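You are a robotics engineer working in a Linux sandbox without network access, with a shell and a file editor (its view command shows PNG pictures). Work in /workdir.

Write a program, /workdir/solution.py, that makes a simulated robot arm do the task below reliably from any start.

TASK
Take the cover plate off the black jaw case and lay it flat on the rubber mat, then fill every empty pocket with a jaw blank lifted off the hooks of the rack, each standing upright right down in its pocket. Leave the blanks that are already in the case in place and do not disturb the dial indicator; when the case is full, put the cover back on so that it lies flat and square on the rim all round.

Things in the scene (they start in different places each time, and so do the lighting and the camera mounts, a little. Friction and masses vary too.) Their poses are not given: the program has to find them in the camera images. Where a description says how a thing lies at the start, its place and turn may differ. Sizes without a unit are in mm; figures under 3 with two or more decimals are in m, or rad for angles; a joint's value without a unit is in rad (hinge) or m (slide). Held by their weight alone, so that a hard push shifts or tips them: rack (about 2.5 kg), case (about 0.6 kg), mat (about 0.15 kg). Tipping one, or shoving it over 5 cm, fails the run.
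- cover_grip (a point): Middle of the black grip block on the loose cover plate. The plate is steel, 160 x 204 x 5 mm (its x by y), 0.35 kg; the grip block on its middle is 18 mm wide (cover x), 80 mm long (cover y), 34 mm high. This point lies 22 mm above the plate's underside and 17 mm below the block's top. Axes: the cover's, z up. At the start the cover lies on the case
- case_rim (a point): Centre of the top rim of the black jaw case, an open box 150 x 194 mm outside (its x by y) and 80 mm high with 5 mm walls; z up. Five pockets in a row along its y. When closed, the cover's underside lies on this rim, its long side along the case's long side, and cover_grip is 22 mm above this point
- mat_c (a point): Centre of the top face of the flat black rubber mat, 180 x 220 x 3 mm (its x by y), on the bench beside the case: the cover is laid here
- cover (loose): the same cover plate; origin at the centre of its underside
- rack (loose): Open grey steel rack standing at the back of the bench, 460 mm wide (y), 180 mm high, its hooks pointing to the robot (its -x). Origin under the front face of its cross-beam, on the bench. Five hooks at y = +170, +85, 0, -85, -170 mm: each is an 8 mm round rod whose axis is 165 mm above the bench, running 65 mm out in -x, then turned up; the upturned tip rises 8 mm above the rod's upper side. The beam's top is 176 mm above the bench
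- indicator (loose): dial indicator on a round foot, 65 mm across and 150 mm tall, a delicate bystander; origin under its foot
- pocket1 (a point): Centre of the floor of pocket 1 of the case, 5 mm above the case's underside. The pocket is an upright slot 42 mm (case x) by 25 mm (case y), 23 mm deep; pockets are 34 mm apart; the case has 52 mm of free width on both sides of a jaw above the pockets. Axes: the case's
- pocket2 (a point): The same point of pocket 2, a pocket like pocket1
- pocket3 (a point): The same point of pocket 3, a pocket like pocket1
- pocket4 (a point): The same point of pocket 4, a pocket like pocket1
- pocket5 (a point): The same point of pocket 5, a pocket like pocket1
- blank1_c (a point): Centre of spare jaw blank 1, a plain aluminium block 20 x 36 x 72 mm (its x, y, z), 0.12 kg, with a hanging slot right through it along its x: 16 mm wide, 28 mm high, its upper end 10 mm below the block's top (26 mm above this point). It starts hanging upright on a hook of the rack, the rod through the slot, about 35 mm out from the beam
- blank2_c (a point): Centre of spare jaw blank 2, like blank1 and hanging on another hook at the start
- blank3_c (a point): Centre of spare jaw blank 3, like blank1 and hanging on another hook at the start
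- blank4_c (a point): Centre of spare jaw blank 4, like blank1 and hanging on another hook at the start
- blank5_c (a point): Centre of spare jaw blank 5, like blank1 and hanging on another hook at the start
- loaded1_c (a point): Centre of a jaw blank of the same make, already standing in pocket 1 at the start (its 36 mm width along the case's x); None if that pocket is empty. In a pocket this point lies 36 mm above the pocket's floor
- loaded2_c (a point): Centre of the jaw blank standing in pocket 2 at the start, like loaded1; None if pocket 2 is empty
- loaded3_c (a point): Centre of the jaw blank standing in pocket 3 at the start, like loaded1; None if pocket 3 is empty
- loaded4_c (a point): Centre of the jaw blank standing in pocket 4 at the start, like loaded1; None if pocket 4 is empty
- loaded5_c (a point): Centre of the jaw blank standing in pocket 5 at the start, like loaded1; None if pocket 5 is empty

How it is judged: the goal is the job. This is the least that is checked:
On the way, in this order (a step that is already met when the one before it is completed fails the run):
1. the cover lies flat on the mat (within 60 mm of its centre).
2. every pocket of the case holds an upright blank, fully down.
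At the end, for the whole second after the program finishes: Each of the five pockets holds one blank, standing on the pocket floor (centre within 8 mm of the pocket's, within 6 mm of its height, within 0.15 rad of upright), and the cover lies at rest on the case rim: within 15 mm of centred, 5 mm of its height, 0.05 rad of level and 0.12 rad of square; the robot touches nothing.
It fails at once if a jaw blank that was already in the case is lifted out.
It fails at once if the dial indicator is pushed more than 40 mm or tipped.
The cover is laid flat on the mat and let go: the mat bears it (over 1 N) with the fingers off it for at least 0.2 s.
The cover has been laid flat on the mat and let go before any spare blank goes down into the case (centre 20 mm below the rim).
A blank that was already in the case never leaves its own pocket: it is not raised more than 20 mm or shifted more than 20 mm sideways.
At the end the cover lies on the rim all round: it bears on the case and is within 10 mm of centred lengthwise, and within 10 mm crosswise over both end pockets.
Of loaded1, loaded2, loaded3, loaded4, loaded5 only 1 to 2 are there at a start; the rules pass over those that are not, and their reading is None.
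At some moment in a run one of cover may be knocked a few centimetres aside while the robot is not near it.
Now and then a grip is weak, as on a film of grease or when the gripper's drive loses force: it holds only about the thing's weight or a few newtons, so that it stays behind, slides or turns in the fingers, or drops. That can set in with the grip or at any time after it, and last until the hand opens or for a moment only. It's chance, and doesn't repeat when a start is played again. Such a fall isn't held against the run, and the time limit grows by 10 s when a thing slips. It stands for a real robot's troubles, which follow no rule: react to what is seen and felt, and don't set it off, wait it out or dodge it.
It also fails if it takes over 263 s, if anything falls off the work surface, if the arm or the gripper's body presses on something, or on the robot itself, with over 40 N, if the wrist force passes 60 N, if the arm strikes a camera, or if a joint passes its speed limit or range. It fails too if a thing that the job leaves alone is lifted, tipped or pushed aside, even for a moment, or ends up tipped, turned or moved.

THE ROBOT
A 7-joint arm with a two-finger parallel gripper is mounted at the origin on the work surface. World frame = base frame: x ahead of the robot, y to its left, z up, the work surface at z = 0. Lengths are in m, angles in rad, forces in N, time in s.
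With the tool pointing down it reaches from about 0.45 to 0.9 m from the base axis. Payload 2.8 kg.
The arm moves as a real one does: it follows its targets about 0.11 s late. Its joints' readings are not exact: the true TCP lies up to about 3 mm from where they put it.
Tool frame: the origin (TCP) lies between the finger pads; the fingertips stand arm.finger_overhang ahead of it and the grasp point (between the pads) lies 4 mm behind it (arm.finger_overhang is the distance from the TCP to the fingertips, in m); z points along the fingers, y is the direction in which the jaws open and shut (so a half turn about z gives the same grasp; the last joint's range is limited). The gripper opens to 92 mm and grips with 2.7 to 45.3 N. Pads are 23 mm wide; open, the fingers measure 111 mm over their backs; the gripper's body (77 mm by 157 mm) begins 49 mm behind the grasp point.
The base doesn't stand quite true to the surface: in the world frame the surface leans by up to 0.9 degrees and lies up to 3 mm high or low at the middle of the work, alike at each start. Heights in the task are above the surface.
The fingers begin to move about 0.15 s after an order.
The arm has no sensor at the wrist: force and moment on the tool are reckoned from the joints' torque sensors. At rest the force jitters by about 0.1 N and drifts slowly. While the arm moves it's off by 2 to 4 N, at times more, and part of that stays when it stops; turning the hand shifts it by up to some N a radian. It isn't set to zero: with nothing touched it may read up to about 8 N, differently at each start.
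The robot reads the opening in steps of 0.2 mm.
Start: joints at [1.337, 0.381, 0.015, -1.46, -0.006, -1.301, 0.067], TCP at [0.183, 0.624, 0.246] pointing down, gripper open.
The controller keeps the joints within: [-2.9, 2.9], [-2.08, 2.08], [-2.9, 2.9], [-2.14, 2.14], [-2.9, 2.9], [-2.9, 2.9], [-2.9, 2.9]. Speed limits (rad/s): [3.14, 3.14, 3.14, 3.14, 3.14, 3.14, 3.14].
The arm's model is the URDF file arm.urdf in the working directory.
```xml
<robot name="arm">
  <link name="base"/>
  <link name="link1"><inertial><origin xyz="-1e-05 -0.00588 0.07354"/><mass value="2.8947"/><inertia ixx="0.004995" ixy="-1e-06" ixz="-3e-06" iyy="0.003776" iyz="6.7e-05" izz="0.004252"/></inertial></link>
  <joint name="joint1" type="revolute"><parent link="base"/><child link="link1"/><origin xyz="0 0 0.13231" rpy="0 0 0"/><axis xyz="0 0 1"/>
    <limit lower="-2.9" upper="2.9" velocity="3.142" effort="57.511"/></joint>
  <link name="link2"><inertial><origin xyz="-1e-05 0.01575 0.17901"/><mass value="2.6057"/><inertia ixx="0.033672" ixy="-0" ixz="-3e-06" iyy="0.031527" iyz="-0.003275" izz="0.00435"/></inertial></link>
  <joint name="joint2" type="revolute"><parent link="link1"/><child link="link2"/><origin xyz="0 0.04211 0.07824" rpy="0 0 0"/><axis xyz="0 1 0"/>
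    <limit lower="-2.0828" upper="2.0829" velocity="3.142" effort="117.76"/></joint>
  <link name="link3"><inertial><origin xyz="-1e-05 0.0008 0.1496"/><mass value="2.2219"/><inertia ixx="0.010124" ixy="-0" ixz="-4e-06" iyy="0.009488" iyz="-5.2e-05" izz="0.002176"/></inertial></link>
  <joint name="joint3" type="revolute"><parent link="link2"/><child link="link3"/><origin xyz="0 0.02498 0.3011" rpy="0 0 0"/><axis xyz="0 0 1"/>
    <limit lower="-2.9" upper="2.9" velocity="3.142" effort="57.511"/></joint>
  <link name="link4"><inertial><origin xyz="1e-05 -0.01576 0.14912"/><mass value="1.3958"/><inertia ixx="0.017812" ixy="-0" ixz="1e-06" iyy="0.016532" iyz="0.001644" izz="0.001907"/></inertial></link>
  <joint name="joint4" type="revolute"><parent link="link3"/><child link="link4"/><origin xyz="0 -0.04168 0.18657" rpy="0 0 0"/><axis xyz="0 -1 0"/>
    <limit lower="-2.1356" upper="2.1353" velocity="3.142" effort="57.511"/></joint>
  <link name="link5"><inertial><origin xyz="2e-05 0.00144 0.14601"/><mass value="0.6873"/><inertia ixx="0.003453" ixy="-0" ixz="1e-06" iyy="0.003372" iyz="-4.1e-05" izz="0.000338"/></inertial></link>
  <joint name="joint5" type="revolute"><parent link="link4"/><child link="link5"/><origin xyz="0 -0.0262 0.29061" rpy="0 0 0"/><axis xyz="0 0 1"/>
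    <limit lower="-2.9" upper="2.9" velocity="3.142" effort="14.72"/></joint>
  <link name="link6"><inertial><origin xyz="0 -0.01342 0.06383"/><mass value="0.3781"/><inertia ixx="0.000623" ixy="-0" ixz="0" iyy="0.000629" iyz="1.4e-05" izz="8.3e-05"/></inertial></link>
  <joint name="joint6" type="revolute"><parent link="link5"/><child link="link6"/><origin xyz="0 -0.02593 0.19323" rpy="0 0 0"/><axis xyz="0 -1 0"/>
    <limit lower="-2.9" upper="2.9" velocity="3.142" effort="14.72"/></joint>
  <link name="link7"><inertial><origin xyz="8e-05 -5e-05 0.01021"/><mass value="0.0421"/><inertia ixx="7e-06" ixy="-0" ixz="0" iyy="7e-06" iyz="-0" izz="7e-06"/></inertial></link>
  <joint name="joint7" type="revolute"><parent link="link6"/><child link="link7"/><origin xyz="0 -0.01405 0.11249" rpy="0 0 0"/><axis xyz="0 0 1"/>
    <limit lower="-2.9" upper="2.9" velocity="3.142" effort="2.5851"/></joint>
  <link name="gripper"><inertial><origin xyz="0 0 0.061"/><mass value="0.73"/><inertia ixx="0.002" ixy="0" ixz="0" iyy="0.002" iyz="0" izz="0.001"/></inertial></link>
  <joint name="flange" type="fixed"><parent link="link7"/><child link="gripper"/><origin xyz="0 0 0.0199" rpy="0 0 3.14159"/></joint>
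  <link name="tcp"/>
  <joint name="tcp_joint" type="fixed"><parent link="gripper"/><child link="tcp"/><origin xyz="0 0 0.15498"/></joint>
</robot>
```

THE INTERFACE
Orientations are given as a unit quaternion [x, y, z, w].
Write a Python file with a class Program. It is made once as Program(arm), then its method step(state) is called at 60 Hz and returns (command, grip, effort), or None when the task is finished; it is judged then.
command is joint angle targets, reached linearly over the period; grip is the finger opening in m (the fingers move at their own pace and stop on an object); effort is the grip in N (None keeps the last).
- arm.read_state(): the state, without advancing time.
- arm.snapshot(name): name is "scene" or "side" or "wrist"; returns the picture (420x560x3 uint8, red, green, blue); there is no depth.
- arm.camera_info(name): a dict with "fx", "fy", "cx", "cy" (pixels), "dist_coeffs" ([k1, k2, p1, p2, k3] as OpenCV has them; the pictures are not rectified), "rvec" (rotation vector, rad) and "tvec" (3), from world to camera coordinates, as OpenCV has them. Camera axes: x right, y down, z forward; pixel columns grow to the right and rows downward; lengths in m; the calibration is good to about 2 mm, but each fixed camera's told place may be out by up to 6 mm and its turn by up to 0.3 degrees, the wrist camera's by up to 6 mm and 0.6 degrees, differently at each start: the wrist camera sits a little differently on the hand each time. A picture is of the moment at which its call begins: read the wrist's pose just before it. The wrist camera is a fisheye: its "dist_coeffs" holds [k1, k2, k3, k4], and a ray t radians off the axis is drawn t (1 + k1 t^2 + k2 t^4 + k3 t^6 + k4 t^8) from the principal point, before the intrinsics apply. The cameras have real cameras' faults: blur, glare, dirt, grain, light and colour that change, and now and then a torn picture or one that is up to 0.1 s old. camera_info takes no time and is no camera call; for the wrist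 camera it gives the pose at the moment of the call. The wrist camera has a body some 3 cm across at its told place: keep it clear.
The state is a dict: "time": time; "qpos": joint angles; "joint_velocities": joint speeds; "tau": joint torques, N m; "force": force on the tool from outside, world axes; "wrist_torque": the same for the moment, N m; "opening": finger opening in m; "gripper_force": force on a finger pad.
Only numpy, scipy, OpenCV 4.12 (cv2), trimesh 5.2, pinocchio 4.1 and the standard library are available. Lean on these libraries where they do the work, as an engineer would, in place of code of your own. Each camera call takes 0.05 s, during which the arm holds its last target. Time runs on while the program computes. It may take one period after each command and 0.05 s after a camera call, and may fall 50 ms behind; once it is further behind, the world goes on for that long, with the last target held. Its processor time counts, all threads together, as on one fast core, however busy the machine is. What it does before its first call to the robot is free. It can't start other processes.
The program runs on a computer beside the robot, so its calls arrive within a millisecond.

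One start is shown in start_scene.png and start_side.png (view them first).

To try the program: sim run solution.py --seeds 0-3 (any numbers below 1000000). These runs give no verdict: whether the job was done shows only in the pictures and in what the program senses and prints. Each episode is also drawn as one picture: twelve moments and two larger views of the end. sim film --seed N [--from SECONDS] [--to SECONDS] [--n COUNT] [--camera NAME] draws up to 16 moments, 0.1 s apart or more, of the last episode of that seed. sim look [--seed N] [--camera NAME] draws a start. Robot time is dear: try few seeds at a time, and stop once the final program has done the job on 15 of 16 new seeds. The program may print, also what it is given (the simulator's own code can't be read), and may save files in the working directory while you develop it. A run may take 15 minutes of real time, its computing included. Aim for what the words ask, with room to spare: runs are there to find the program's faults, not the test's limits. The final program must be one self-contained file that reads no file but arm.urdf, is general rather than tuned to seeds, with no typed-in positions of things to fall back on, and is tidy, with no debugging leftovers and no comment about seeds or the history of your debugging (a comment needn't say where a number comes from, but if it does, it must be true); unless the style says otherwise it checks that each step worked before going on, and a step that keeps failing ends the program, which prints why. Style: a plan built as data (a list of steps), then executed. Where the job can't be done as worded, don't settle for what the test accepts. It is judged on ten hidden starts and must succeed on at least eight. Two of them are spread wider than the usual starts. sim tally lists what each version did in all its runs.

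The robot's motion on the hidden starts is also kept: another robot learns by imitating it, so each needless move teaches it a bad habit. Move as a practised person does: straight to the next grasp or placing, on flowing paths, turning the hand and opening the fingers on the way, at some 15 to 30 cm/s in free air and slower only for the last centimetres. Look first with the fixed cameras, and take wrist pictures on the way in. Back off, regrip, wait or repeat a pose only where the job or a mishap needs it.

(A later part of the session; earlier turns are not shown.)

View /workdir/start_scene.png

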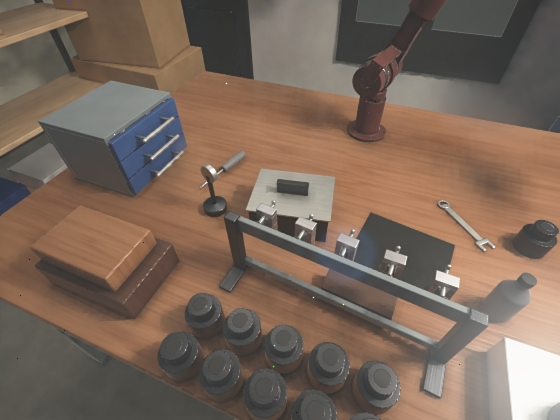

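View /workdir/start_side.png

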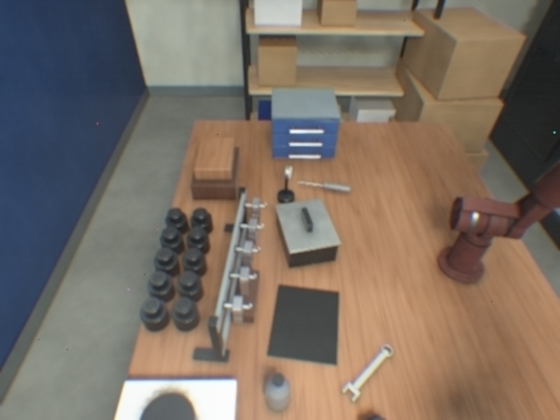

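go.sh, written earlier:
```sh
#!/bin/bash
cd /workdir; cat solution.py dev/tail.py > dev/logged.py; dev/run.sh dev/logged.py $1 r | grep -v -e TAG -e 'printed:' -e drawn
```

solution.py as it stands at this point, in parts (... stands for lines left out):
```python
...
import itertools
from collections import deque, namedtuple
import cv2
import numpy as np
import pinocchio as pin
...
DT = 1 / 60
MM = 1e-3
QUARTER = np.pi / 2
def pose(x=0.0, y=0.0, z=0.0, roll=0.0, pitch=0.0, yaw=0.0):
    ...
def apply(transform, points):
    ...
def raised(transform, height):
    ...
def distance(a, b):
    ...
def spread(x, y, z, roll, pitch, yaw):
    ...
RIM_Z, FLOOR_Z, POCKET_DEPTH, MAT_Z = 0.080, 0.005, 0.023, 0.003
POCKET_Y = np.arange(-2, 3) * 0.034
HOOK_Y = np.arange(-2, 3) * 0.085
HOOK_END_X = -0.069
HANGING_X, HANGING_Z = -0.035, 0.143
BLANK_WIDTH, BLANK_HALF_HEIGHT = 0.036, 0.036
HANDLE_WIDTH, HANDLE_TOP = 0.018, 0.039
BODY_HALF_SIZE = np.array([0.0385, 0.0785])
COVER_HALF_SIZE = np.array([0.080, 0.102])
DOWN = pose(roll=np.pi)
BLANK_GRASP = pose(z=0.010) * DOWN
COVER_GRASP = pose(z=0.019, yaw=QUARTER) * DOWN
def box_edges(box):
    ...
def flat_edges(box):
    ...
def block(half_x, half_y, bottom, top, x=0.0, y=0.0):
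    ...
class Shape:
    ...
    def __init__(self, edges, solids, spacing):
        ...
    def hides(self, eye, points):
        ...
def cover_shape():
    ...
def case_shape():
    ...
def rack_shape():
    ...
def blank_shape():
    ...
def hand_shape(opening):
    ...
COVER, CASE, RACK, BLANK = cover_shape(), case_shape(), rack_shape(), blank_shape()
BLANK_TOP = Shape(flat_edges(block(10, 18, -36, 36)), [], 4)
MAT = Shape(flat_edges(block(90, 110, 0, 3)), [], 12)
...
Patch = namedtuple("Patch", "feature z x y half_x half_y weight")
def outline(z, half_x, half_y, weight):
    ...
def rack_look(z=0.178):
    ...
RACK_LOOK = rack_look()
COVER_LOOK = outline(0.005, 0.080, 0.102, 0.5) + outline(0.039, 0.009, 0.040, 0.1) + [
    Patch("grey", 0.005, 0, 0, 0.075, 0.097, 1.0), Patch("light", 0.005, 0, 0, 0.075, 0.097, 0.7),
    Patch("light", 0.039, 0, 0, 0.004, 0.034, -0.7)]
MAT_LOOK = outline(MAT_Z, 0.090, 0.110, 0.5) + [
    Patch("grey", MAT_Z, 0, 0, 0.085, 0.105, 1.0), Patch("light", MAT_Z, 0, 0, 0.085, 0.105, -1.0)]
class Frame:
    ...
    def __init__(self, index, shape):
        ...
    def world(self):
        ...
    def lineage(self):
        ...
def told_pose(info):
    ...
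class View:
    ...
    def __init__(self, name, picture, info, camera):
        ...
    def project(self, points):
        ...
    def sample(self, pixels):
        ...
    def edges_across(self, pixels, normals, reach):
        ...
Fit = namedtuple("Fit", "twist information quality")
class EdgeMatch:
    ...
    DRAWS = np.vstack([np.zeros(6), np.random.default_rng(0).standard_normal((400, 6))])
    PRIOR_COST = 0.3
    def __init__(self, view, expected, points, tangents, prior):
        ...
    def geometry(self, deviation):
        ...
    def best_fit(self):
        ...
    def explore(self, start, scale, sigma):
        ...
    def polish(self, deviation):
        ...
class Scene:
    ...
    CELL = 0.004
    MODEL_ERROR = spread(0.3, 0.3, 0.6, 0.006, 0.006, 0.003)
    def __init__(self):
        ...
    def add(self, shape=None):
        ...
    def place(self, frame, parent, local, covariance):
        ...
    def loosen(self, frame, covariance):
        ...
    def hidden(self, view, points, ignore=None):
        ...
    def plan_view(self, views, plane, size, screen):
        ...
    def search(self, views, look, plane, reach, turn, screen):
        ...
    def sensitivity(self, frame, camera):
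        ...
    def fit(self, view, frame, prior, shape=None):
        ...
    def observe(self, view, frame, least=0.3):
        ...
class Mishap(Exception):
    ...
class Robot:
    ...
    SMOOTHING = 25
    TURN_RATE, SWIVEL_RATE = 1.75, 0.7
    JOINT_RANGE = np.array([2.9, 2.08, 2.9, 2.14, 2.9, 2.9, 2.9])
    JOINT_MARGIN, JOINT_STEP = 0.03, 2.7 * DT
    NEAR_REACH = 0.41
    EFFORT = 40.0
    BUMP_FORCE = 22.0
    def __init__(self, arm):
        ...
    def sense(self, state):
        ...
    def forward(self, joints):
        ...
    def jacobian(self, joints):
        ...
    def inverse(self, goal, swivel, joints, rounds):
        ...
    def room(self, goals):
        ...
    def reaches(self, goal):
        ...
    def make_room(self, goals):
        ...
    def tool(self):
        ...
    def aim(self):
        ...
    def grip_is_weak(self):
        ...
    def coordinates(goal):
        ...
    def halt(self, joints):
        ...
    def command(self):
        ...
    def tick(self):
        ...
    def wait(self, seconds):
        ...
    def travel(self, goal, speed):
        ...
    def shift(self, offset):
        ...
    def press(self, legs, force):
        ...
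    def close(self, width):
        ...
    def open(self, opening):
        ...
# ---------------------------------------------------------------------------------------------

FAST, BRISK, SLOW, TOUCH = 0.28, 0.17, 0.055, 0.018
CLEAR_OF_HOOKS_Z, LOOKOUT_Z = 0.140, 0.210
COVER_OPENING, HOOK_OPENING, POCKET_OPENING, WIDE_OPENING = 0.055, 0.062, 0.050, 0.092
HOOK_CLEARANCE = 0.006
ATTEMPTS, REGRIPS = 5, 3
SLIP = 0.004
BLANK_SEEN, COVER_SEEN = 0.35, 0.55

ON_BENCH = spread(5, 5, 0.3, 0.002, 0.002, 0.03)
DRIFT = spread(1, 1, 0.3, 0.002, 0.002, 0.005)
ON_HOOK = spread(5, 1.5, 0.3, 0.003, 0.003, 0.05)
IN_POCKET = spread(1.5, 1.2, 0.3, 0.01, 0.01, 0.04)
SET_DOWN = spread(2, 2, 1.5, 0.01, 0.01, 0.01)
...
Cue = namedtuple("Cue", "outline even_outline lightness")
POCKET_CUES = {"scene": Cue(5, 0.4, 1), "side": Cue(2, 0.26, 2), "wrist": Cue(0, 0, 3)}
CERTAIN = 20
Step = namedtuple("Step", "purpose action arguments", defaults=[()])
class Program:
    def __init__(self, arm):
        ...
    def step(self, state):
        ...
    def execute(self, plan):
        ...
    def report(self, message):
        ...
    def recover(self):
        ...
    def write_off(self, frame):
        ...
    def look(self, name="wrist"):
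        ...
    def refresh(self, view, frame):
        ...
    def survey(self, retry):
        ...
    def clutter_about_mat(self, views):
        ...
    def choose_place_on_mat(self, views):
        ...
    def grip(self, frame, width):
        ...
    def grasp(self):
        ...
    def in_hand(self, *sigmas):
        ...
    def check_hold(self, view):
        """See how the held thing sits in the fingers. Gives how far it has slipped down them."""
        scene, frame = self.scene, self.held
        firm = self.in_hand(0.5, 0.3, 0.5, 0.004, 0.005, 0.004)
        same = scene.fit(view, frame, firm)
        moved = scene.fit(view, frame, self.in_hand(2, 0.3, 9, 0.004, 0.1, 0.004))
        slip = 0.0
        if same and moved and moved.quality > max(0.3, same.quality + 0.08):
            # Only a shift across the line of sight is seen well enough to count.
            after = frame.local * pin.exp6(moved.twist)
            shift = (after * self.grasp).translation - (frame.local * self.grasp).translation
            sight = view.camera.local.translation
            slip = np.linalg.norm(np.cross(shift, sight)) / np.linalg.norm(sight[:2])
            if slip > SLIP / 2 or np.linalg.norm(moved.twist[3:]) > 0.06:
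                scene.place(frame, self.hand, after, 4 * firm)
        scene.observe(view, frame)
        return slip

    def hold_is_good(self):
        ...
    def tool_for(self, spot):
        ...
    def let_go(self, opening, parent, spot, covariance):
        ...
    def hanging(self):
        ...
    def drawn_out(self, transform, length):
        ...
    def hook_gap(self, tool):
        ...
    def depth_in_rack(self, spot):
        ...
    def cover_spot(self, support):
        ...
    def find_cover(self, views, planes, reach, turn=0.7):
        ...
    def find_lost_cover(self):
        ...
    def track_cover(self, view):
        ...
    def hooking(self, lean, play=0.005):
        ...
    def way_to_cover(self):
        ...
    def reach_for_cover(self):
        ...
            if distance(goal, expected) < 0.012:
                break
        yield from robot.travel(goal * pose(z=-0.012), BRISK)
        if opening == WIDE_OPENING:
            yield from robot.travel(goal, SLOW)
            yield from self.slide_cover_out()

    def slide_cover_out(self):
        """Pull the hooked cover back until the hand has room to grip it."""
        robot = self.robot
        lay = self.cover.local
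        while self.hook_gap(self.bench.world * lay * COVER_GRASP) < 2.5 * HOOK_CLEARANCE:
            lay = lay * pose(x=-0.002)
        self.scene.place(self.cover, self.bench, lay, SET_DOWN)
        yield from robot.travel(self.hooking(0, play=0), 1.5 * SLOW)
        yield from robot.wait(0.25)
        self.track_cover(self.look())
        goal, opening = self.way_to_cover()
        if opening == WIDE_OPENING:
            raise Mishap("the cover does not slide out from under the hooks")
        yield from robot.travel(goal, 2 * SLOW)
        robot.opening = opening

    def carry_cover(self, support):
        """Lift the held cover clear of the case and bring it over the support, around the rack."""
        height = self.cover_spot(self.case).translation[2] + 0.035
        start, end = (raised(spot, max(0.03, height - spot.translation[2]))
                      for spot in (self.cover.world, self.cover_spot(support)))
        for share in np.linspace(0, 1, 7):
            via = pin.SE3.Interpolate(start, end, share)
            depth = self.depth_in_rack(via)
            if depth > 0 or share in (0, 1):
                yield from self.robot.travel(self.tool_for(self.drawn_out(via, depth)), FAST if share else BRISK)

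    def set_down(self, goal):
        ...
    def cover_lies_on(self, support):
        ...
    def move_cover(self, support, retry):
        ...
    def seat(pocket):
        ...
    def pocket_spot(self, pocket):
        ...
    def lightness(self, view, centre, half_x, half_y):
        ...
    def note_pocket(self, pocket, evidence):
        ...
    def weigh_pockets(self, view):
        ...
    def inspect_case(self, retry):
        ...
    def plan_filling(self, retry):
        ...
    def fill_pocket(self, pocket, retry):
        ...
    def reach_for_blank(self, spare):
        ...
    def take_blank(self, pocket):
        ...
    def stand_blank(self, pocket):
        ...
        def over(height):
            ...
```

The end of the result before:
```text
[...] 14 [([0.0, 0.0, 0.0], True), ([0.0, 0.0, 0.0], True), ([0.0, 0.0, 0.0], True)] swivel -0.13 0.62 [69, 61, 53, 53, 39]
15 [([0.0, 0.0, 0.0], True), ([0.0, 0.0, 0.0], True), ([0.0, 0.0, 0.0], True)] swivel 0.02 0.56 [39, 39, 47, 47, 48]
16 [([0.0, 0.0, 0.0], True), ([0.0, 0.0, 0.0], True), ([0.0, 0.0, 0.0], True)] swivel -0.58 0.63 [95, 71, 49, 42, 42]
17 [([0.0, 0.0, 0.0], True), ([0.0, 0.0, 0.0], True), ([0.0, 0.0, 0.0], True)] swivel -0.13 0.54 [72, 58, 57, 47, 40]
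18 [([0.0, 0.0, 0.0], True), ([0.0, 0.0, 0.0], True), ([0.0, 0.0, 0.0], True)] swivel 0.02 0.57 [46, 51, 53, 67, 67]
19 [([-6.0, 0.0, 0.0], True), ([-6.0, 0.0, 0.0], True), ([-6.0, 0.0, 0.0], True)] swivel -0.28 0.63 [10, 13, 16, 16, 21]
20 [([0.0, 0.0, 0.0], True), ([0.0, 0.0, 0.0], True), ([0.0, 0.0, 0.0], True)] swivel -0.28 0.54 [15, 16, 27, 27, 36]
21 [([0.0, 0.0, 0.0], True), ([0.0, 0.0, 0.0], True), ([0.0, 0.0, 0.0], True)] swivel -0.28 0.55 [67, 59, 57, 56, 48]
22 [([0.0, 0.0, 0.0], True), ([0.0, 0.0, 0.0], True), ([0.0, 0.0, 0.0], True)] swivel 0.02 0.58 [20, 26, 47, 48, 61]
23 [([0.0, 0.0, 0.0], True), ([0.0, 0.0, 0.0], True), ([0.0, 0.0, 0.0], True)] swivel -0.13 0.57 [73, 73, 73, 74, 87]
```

```bash
cd /workdir && python3 - <<'E'
s=open('solution.py').read()
def rep(a,b):
    global s
    assert s.count(a)==1,(s.count(a),a)
    s=s.replace(a,b)
rep('''        lay = self.cover.local
        while self.hook_gap(self.bench.world * lay * COVER_GRASP) < 2.5 * HOOK_CLEARANCE:
            lay = lay * pose(x=-0.002)
''','''        for length in np.arange(0, 0.1, 0.002):
            lay = self.cover.local * pose(x=-length)
            if self.hook_gap(self.bench.world * lay * COVER_GRASP) > 2.5 * HOOK_CLEARANCE:
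                break
''')
rep("SLIP = 0.004","SLIP = 0.005")
rep("self.in_hand(2, 0.3, 9, 0.004, 0.1, 0.004)","self.in_hand(1.5, 0.3, 9, 0.004, 0.07, 0.004)")
open('solution.py','w').write(s)
E
dev/go.sh 18; ls -t pics | head -2
```

```text
seed 18: ran (38.73 s, 0.57 s of it while the program computed)
  peaks (forces smoothed over 0.04 s; joint_speed as a share of its limit): {'wrist_N': 14.97, 'joint_speed': 0.71}
    29.6 s: trying to put the cover back on the case, the cover does not slide out from under the hooks
    37.4 s: done: the case is full and closed
1 run
film_56_18.png
z1.png
```

```bash
cd /workdir && python3 dev/view.py 18 25 39; python3 dev/plot.py data/r18.pkl 26 38; sim film --seed 18 --from 27.6 --to 30.6 --n 12 --camera side; ls -t pics | head -3
```

```text
(26.2917, 'search', 2.196190357208252, array([544.3, -82.8,   5.1,   0.5,  -0.4,   5.4]))
(29.625, 'search', 2.191171646118164, array([510.9, -88.6,   4. ,   0.5,  -0.2,   7.3]))
(31.1917, 'search', 2.61480450630188, array([488. , -90.6,   4.4,   0.5,  -0.4,   6.3]))
(31.1917, 'search', 1.4352397918701172, array([491.8, 203.4,  84. ,   0.5,  -0.4,   0.5]))
24 26.02 wrist stand_blank [491.  199.4  55.1  -0.2  -0.3  92. ] gf 40
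      spare4  q=0.54 d [ 0.1 -0.1  0.1  0.  -0.   0. ] local [  1.3   0.1  10.3 180.    0.1   0.1]
      spare4  q=0.54 d [ 0.7 -0.1  0.9  0.  -0.3 -0. ] local [  1.9   0.2   9.6 180.    0.4   0.1]
      spare4  q=0.54 d [ 0.1 -0.1  0.3  0.1 -0.   0. ] local [   1.4    0.1   10.2 -180.     0.1    0.1]
      case    q=0.72 d [ 0.1  0.3  0.1  0.1  0.1 -0.1] local [-58.7 201.5   0.5   0.1   0.1   1.8]
25 26.29 scene move_cover [491.  199.3  54.7  -0.2  -0.3  92. ] gf 0
      cover   q=0.68 d [-2.1  0.2  0.   0.7  0.1  1. ] local [ -7.8 -82.7   3.    0.7   0.1   6.4]
26 26.34 side move_cover [491.1 199.4  54.7  -0.2  -0.4  92. ] gf 0
      cover   q=0.42 d [ 2.3 -0.  -0.4  0.6 -0.  -0.1] local [ -4.8 -82.5   2.6   1.2   0.    6.3]
27 28.23 wrist reach_for_cover [503.8 -94.5 113.8  -6.1  -1.5  95.6] gf 0
      cover   q=0.72 d [-0.6 -5.9 -9.3 -1.3  0.2  1.1] local [ -6.  -88.5  -6.2  -0.2   0.3   7.4]
      hand    q=0.64 d [-0.   0.  -0.5  0.1 -0.1  0. ] local [502.6 -94.8 125.9 174.   -1.4  95.5]
28 29.62 wrist slide_cover_out [474.1 -98.   28.7  -2.4  -0.1  97.6] gf 5
      cover   q=0.40 d [ 0.8  1.5  1.7  0.1  0.5 -0.2] local [-57.7 -93.4   4.3   0.1   0.7   7.1]
      cover   q=0.62 d [-0.2 -2.3  0.2  0.1 -0.2 -0.2] local [-38.9 -90.9   2.6   0.1  -0.    7.1]
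29 31.19 scene find_lost_cover [454.  -99.1 207.1  -0.1  -0.5  97.4] gf 0
      cover   q=0.61 d [ 1.2  1.8 -0.7  0.3  0.5  0.6] local [-61.  -88.7   2.3   0.3   0.5   6.9]
30 31.24 side find_lost_cover [454.1 -99.3 208.2  -0.1  -0.5  97.4] gf 0
      cover   q=0.44 d [-0.3 -0.5 -0.7  0.8 -0.  -0.1] local [-61.5 -89.7   2.    1.    0.4   6.7]
31 31.29 wrist find_lost_cover [454.1 -99.4 208.6  -0.1  -0.5  97.4] gf 0
      cover   q=0.73 d [-0.3 -2.3 -1.  -1.  -0.   0.6] local [-61.4 -91.8   1.6  -0.1   0.4   7.3]
      cover   q=0.74 d [ 0.  -0.  -0.2 -0.2 -0.   0. ] local [-61.4 -91.6   1.7  -0.1   0.4   7.3]
32 32.38 wrist reach_for_cover [491.  -93.4 110.6  -0.5  -0.4  97.3] gf 0
      cover   q=0.79 d [ 0.  -0.3  4.5 -0.5  0.1 -0. ] local [-61.3 -91.8   6.2  -0.5   0.5   7.3]
      hand    q=0.86 d [ 0.1  0.1 -0.2  0.1 -0.1  0. ] local [491.1 -93.2 109.9 179.6  -0.3  97.3]
33 33.25 wrist grip [489.1 -91.9  22.3  -0.1  -0.2  97.4] gf 40
      cover   q=0.67 d [ 0.   0.1  1.2  0.1 -0.  -0. ] local [   0.3    0.    18.2 -179.9    0.    90. ]
34 33.67 wrist hold_is_good [483.9 -91.4  31.7   0.7  -0.3  97.2] gf 40
      cover   q=0.70 d [-0.  -0.1  0.4  0.1  0.1  0.1] local [   0.2    0.    18.3 -179.8   -0.    90. ]
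      cover   q=0.71 d [-0.  -0.1  0.5  0.2  0.   0. ] local [   0.2   -0.    18.3 -179.7   -0.    90. ]
      cover   q=0.71 d [ 0.1 -0.1  0.5  0.1  0.2  0.1] local [   0.2    0.1   18.3 -179.8   -0.1   89.9]
35 35.23 wrist move_cover [489.3 154.4 139.2  -0.3  -0.4  92.7] gf 40
      cover   q=0.61 d [ 0.   0.1  0.2 -0.  -0.1  0. ] local [   0.3    0.1   18.4 -179.9    0.1   90. ]
      cover   q=0.62 d [ 0.1  0.1  0.4 -0.3 -0.   0.1] local [  0.3   0.2  18.2 179.9  -0.   89.9]
      cover   q=0.62 d [-0.2  0.1  0.3 -0.1 -0.3 -0. ] local [  0.3  -0.1  18.3 180.    0.3  90. ]
36 36.45 wrist move_cover [491.8 200.9 101.4  -0.5  -0.6  92. ] gf 0
      cover   q=0.71 d [ 0.2 -0.  -1.3 -0.3 -0.  -0.1] local [-58.3 201.4  79.2  -0.3   0.1   1.7]
picture: /workdir/pics/part_0_18.png
part_0_18.png
plot.png
v18.png
```

View /workdir/pics/part_0_18.png

View /workdir/pics/plot.png

View /workdir/pics/v18.png

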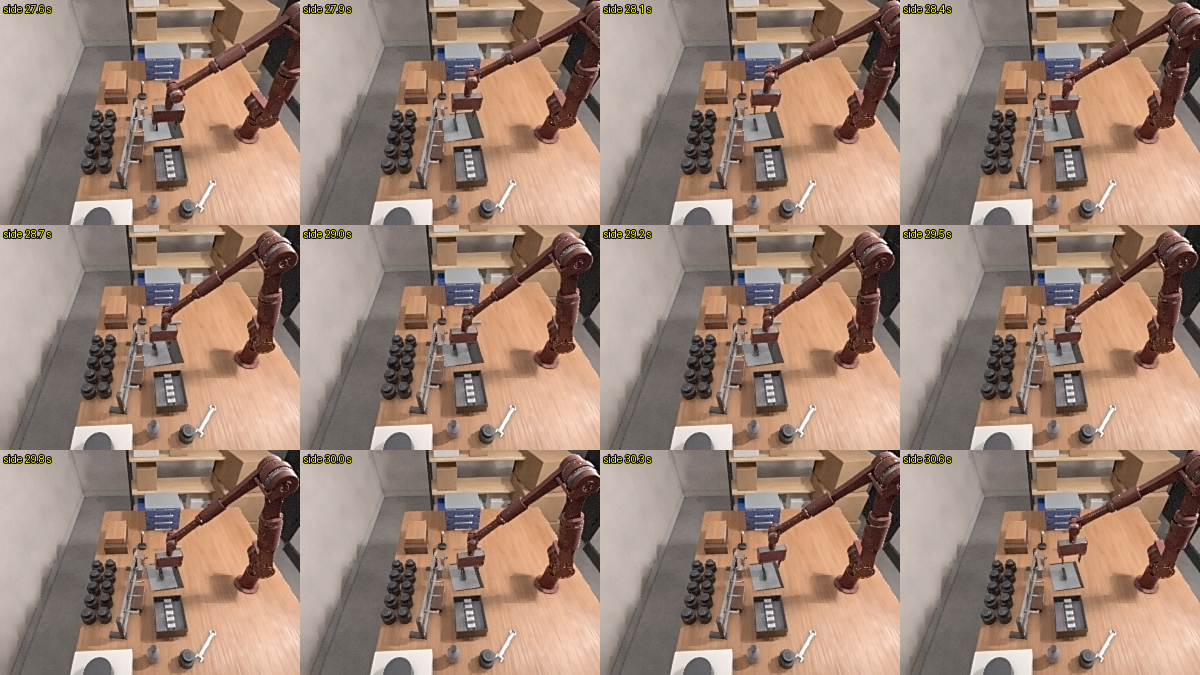

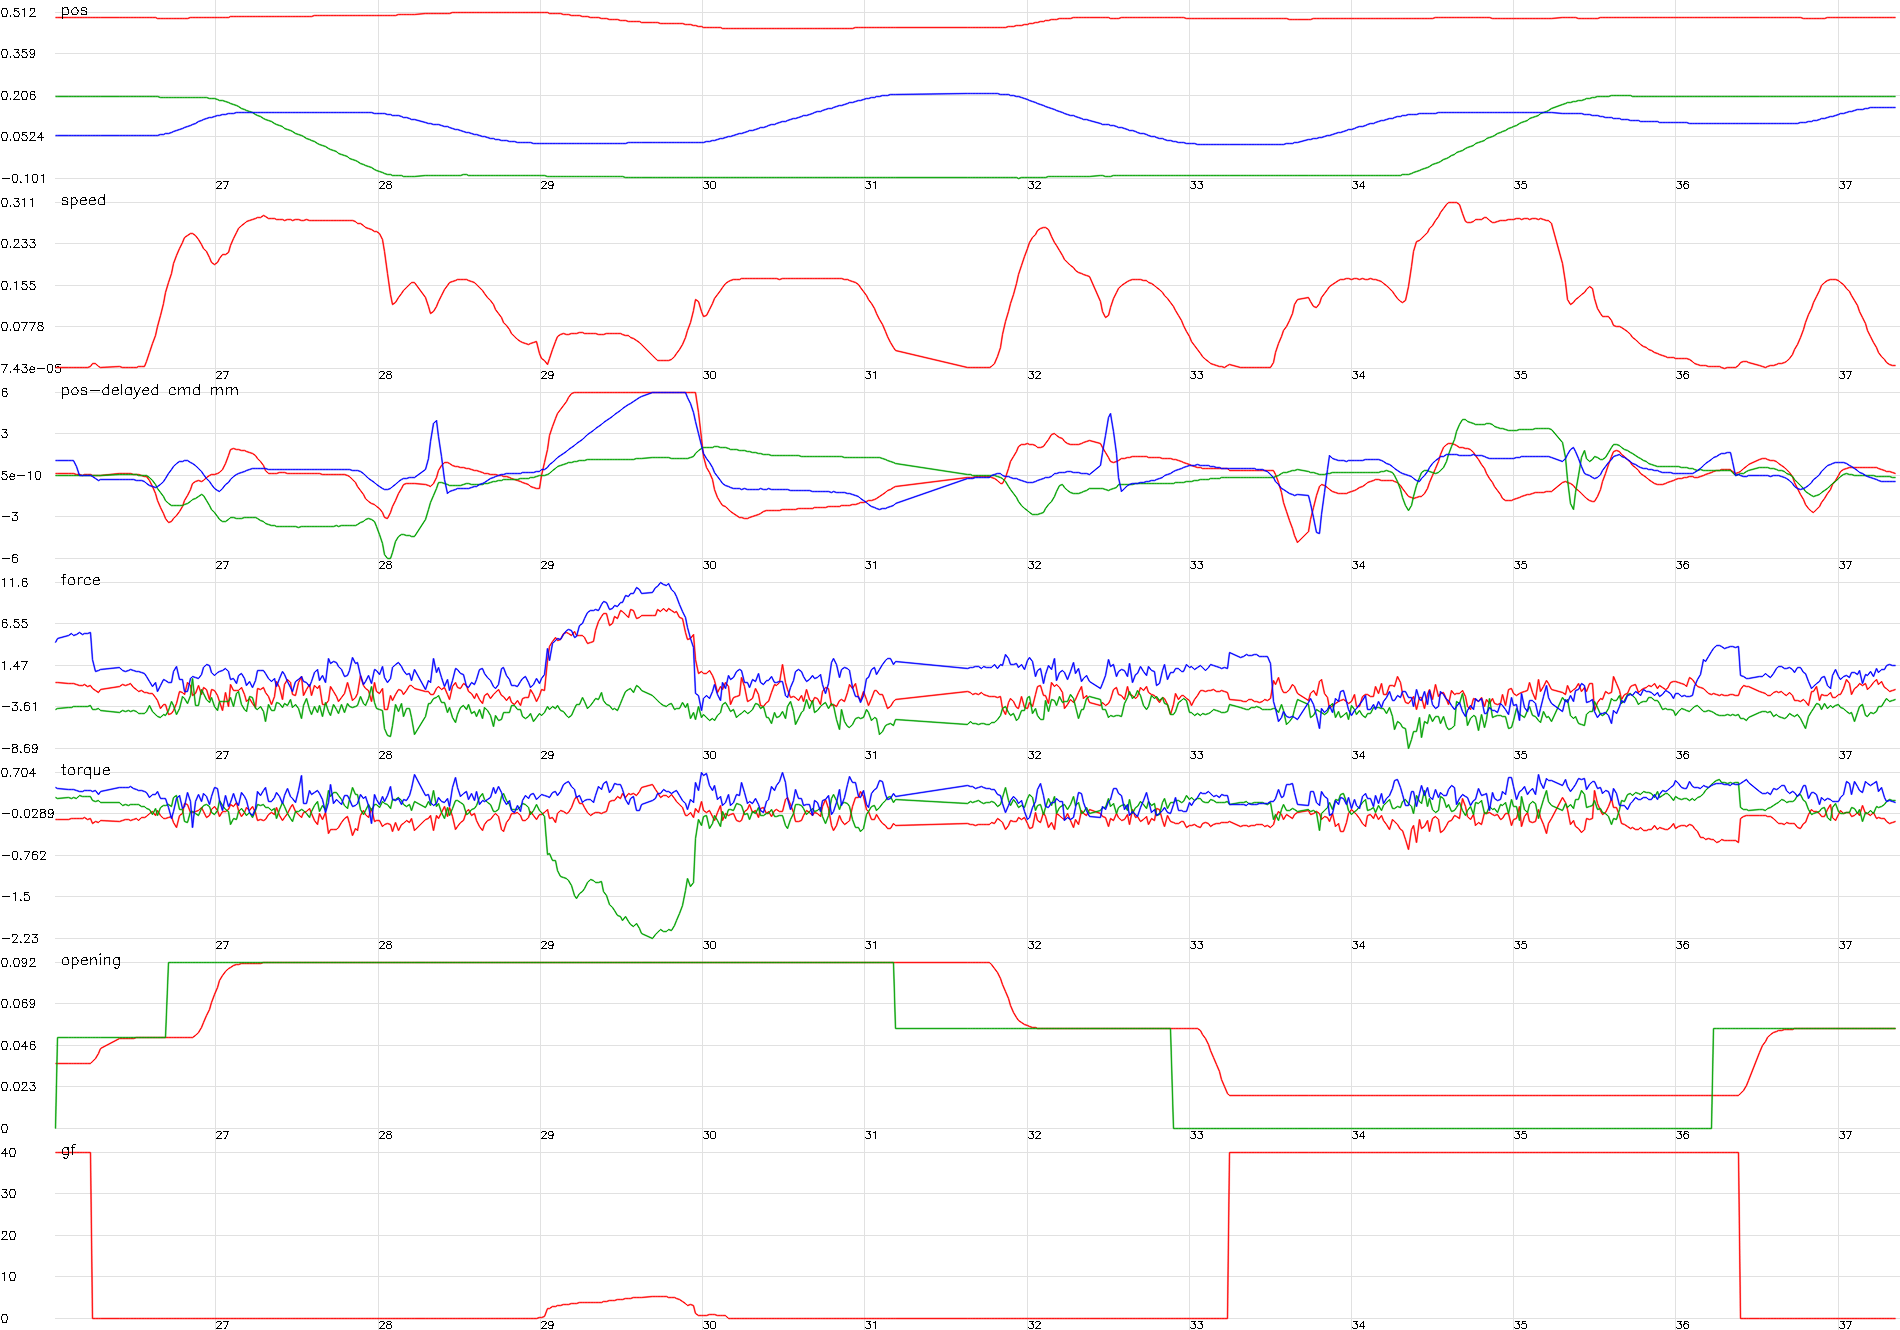

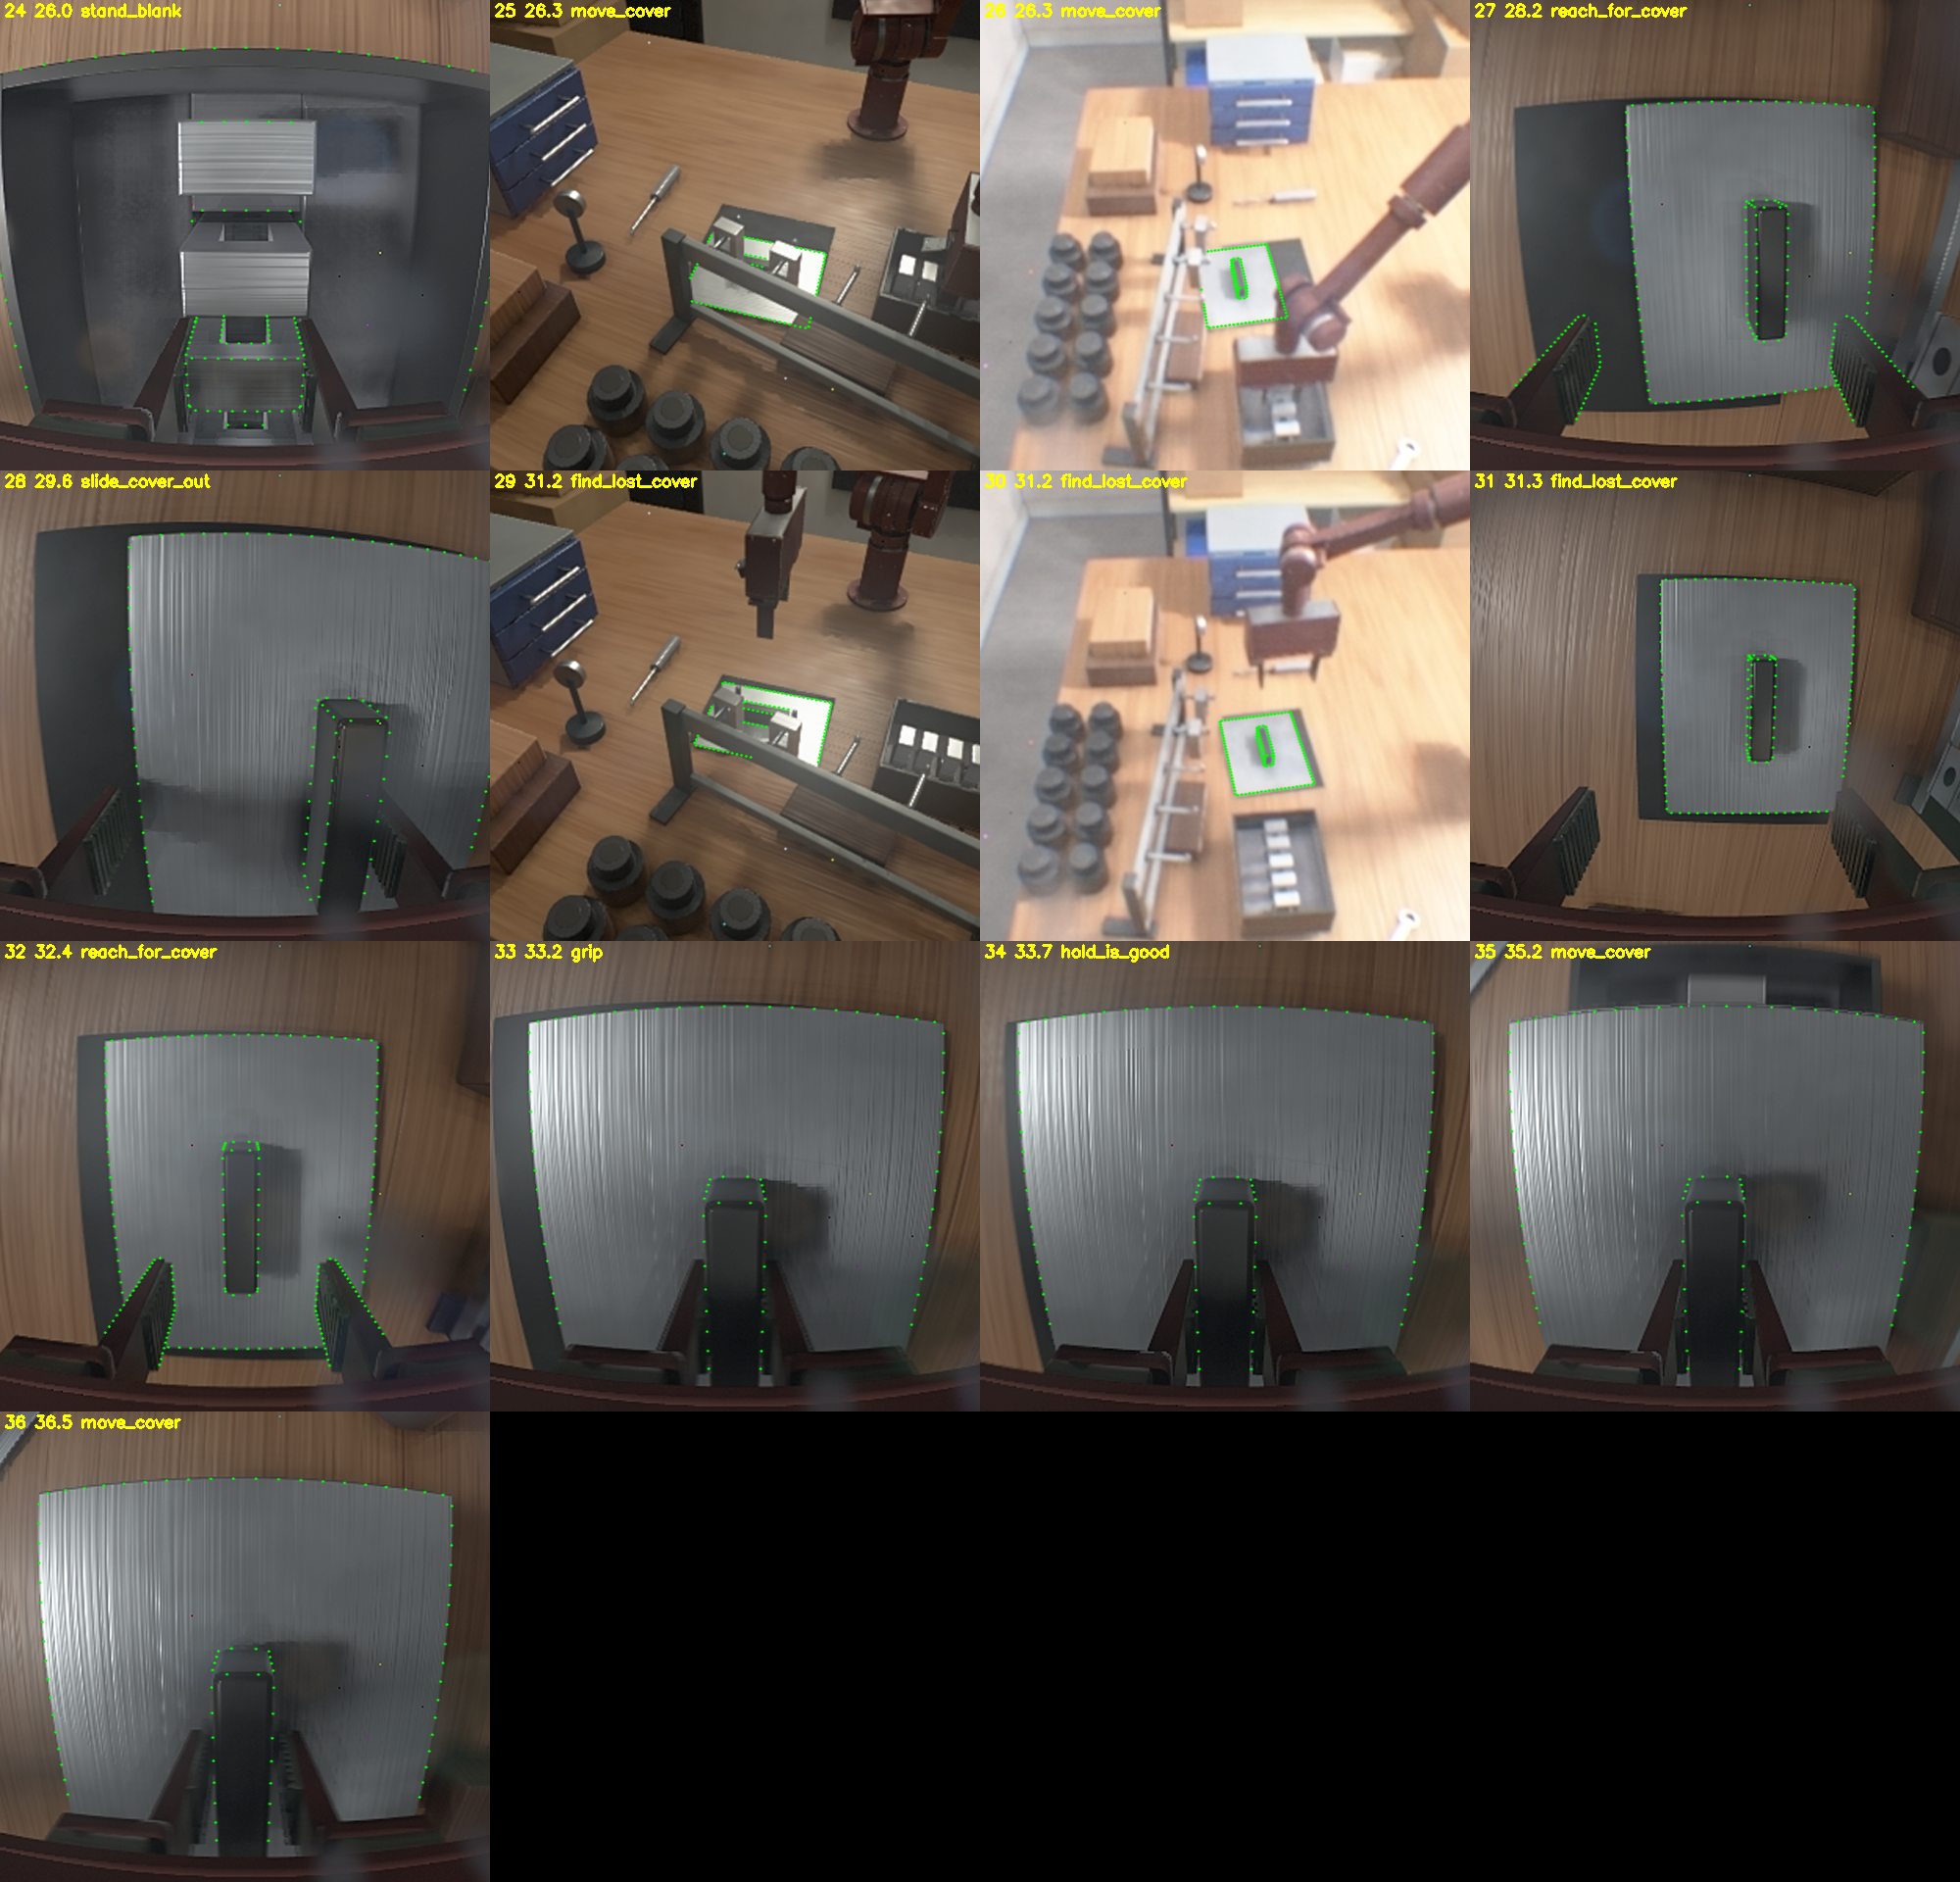

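```bash
cd /workdir && python3 - <<'E'
s=open('solution.py').read()
a=s.index("    def slide_cover_out(self):");b=s.index("    def carry_cover(self")
s=s[:a]+'''    def slide_cover_out(self):
        """Pull the hooked cover back, keeping the finger's height, until the hand has room to grip it."""
        robot = self.robot
        height = (robot.aim * pose(y=WIDE_OPENING / 2)).translation[2]
        for _ in range(3):
            for length in np.arange(0, 0.1, 0.002):
                lay = self.cover.local * pose(x=-length)
                if self.hook_gap(self.bench.world * lay * COVER_GRASP) > 2.5 * HOOK_CLEARANCE:
                    break
            self.scene.place(self.cover, self.bench, lay, SET_DOWN)
            goal = self.hooking(0, play=-0.008)  # The arm gives under the pull.
            yield from robot.travel(raised(goal, height - goal.translation[2]), 1.5 * SLOW)
            yield from robot.wait(0.3)
            self.track_cover(self.look())
            goal, opening = self.way_to_cover()
            if opening == COVER_OPENING:
                yield from robot.travel(goal, 2 * SLOW)
                robot.opening = opening
                return
        raise Mishap("the cover does not slide out from under the hooks")

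'''+s[b:]
open('solution.py','w').write(s)
E
dev/go.sh 18; python3 dev/view.py 18 25 33 | tail -30;  python3 dev/plot.py data/r18.pkl 26 36
```

```text
seed 18: ran (36.23 s, 0.25 s of it while the program computed)
  peaks (forces smoothed over 0.04 s; joint_speed as a share of its limit): {'wrist_N': 8.11, 'joint_speed': 0.71}
    34.9 s: done: the case is full and closed
1 run
(26.25, 'search', 2.210649251937866, array([544.2, -82.8,   4.9,   0.5,  -0.4,   5.4]))
24 25.98 wrist stand_blank [491.1 199.1  55.   -0.2  -0.3  92. ] gf 40
      spare4  q=0.54 d [ 0.  -0.   0.1  0.  -0.   0. ] local [  1.5   0.1  10.3 179.9   0.1   0.1]
      spare4  q=0.54 d [ 0.6 -0.1  0.5  0.  -0.5 -0. ] local [  2.1   0.1   9.9 179.9   0.6   0.1]
      spare4  q=0.54 d [ 0.1 -0.1  0.2  0.1 -0.   0. ] local [   1.6    0.1   10.2 -180.     0.1    0.1]
      case    q=0.69 d [ 0.2  0.3  0.3  0.1  0.1 -0.1] local [-58.6 201.4   0.7   0.    0.2   1.8]
25 26.25 scene move_cover [491.  199.1  54.6  -0.2  -0.3  92. ] gf 0
      cover   q=0.69 d [-2.   0.2 -0.   0.6  0.1  1. ] local [ -7.7 -82.7   3.    0.7   0.1   6.4]
26 26.30 side move_cover [491.1 199.2  54.6  -0.3  -0.3  92. ] gf 0
      cover   q=0.41 d [ 2.3 -0.1 -0.3  0.6 -0.  -0.1] local [ -4.9 -82.6   2.7   1.2   0.1   6.3]
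27 28.18 wrist reach_for_cover [503.8 -94.4 113.8  -6.1  -1.6  95.6] gf 0
      cover   q=0.64 d [-1.8 -4.3  2.6 -1.4  0.1  1. ] local [ -7.4 -87.2   5.8  -0.3   0.2   7.3]
      hand    q=0.64 d [-0.   0.  -0.5  0.1 -0.  -0. ] local [503.7 -94.4 115.  174.   -1.6  95.6]
28 29.73 wrist slide_cover_out [453.5 -99.6  33.1  -0.8  -0.4  97.6] gf 1
      cover   q=0.67 d [-1.2  0.5 -1.2 -0.1 -0.1 -0.1] local [-60.  -93.3   2.2  -0.1   0.1   7.2]
29 30.77 wrist grip [489.7 -93.7  22.8  -0.3  -0.3  97.3] gf 40
      cover   q=0.66 d [-0.1 -0.4  0.4 -0.1  0.  -0.1] local [ -0.3  -0.1  18.6 179.9  -0.   90.1]
30 31.18 wrist hold_is_good [486.2 -93.3  33.9   0.3  -0.5  97.2] gf 40
      cover   q=0.69 d [-0.2 -0.1  0.1  0.  -0.1 -0.1] local [ -0.4  -0.2  18.6 180.    0.   90.1]
      cover   q=0.70 d [-0.1 -0.2  0.1  0.2 -0.  -0.1] local [  -0.5   -0.2   18.7 -179.9    0.    90.1]
      cover   q=0.69 d [-0.2 -0.1  0.1  0.1 -0.1 -0.1] local [ -0.4  -0.3  18.6 180.    0.1  90.1]
31 32.75 wrist move_cover [489.5 155.2 139.8  -0.3  -0.6  92.6] gf 40
      cover   q=0.61 d [-0.   0.   0.1 -0.1 -0.2 -0. ] local [ -0.4  -0.2  18.6 179.9   0.2  90.1]
      cover   q=0.62 d [-0.  -0.1  0.3 -0.4 -0.2 -0. ] local [ -0.4  -0.2  18.4 179.5   0.2  90.1]
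      cover   q=0.61 d [-0.1  0.1  0.2 -0.2 -0.3 -0. ] local [ -0.3  -0.2  18.5 179.7   0.3  90.1]
```

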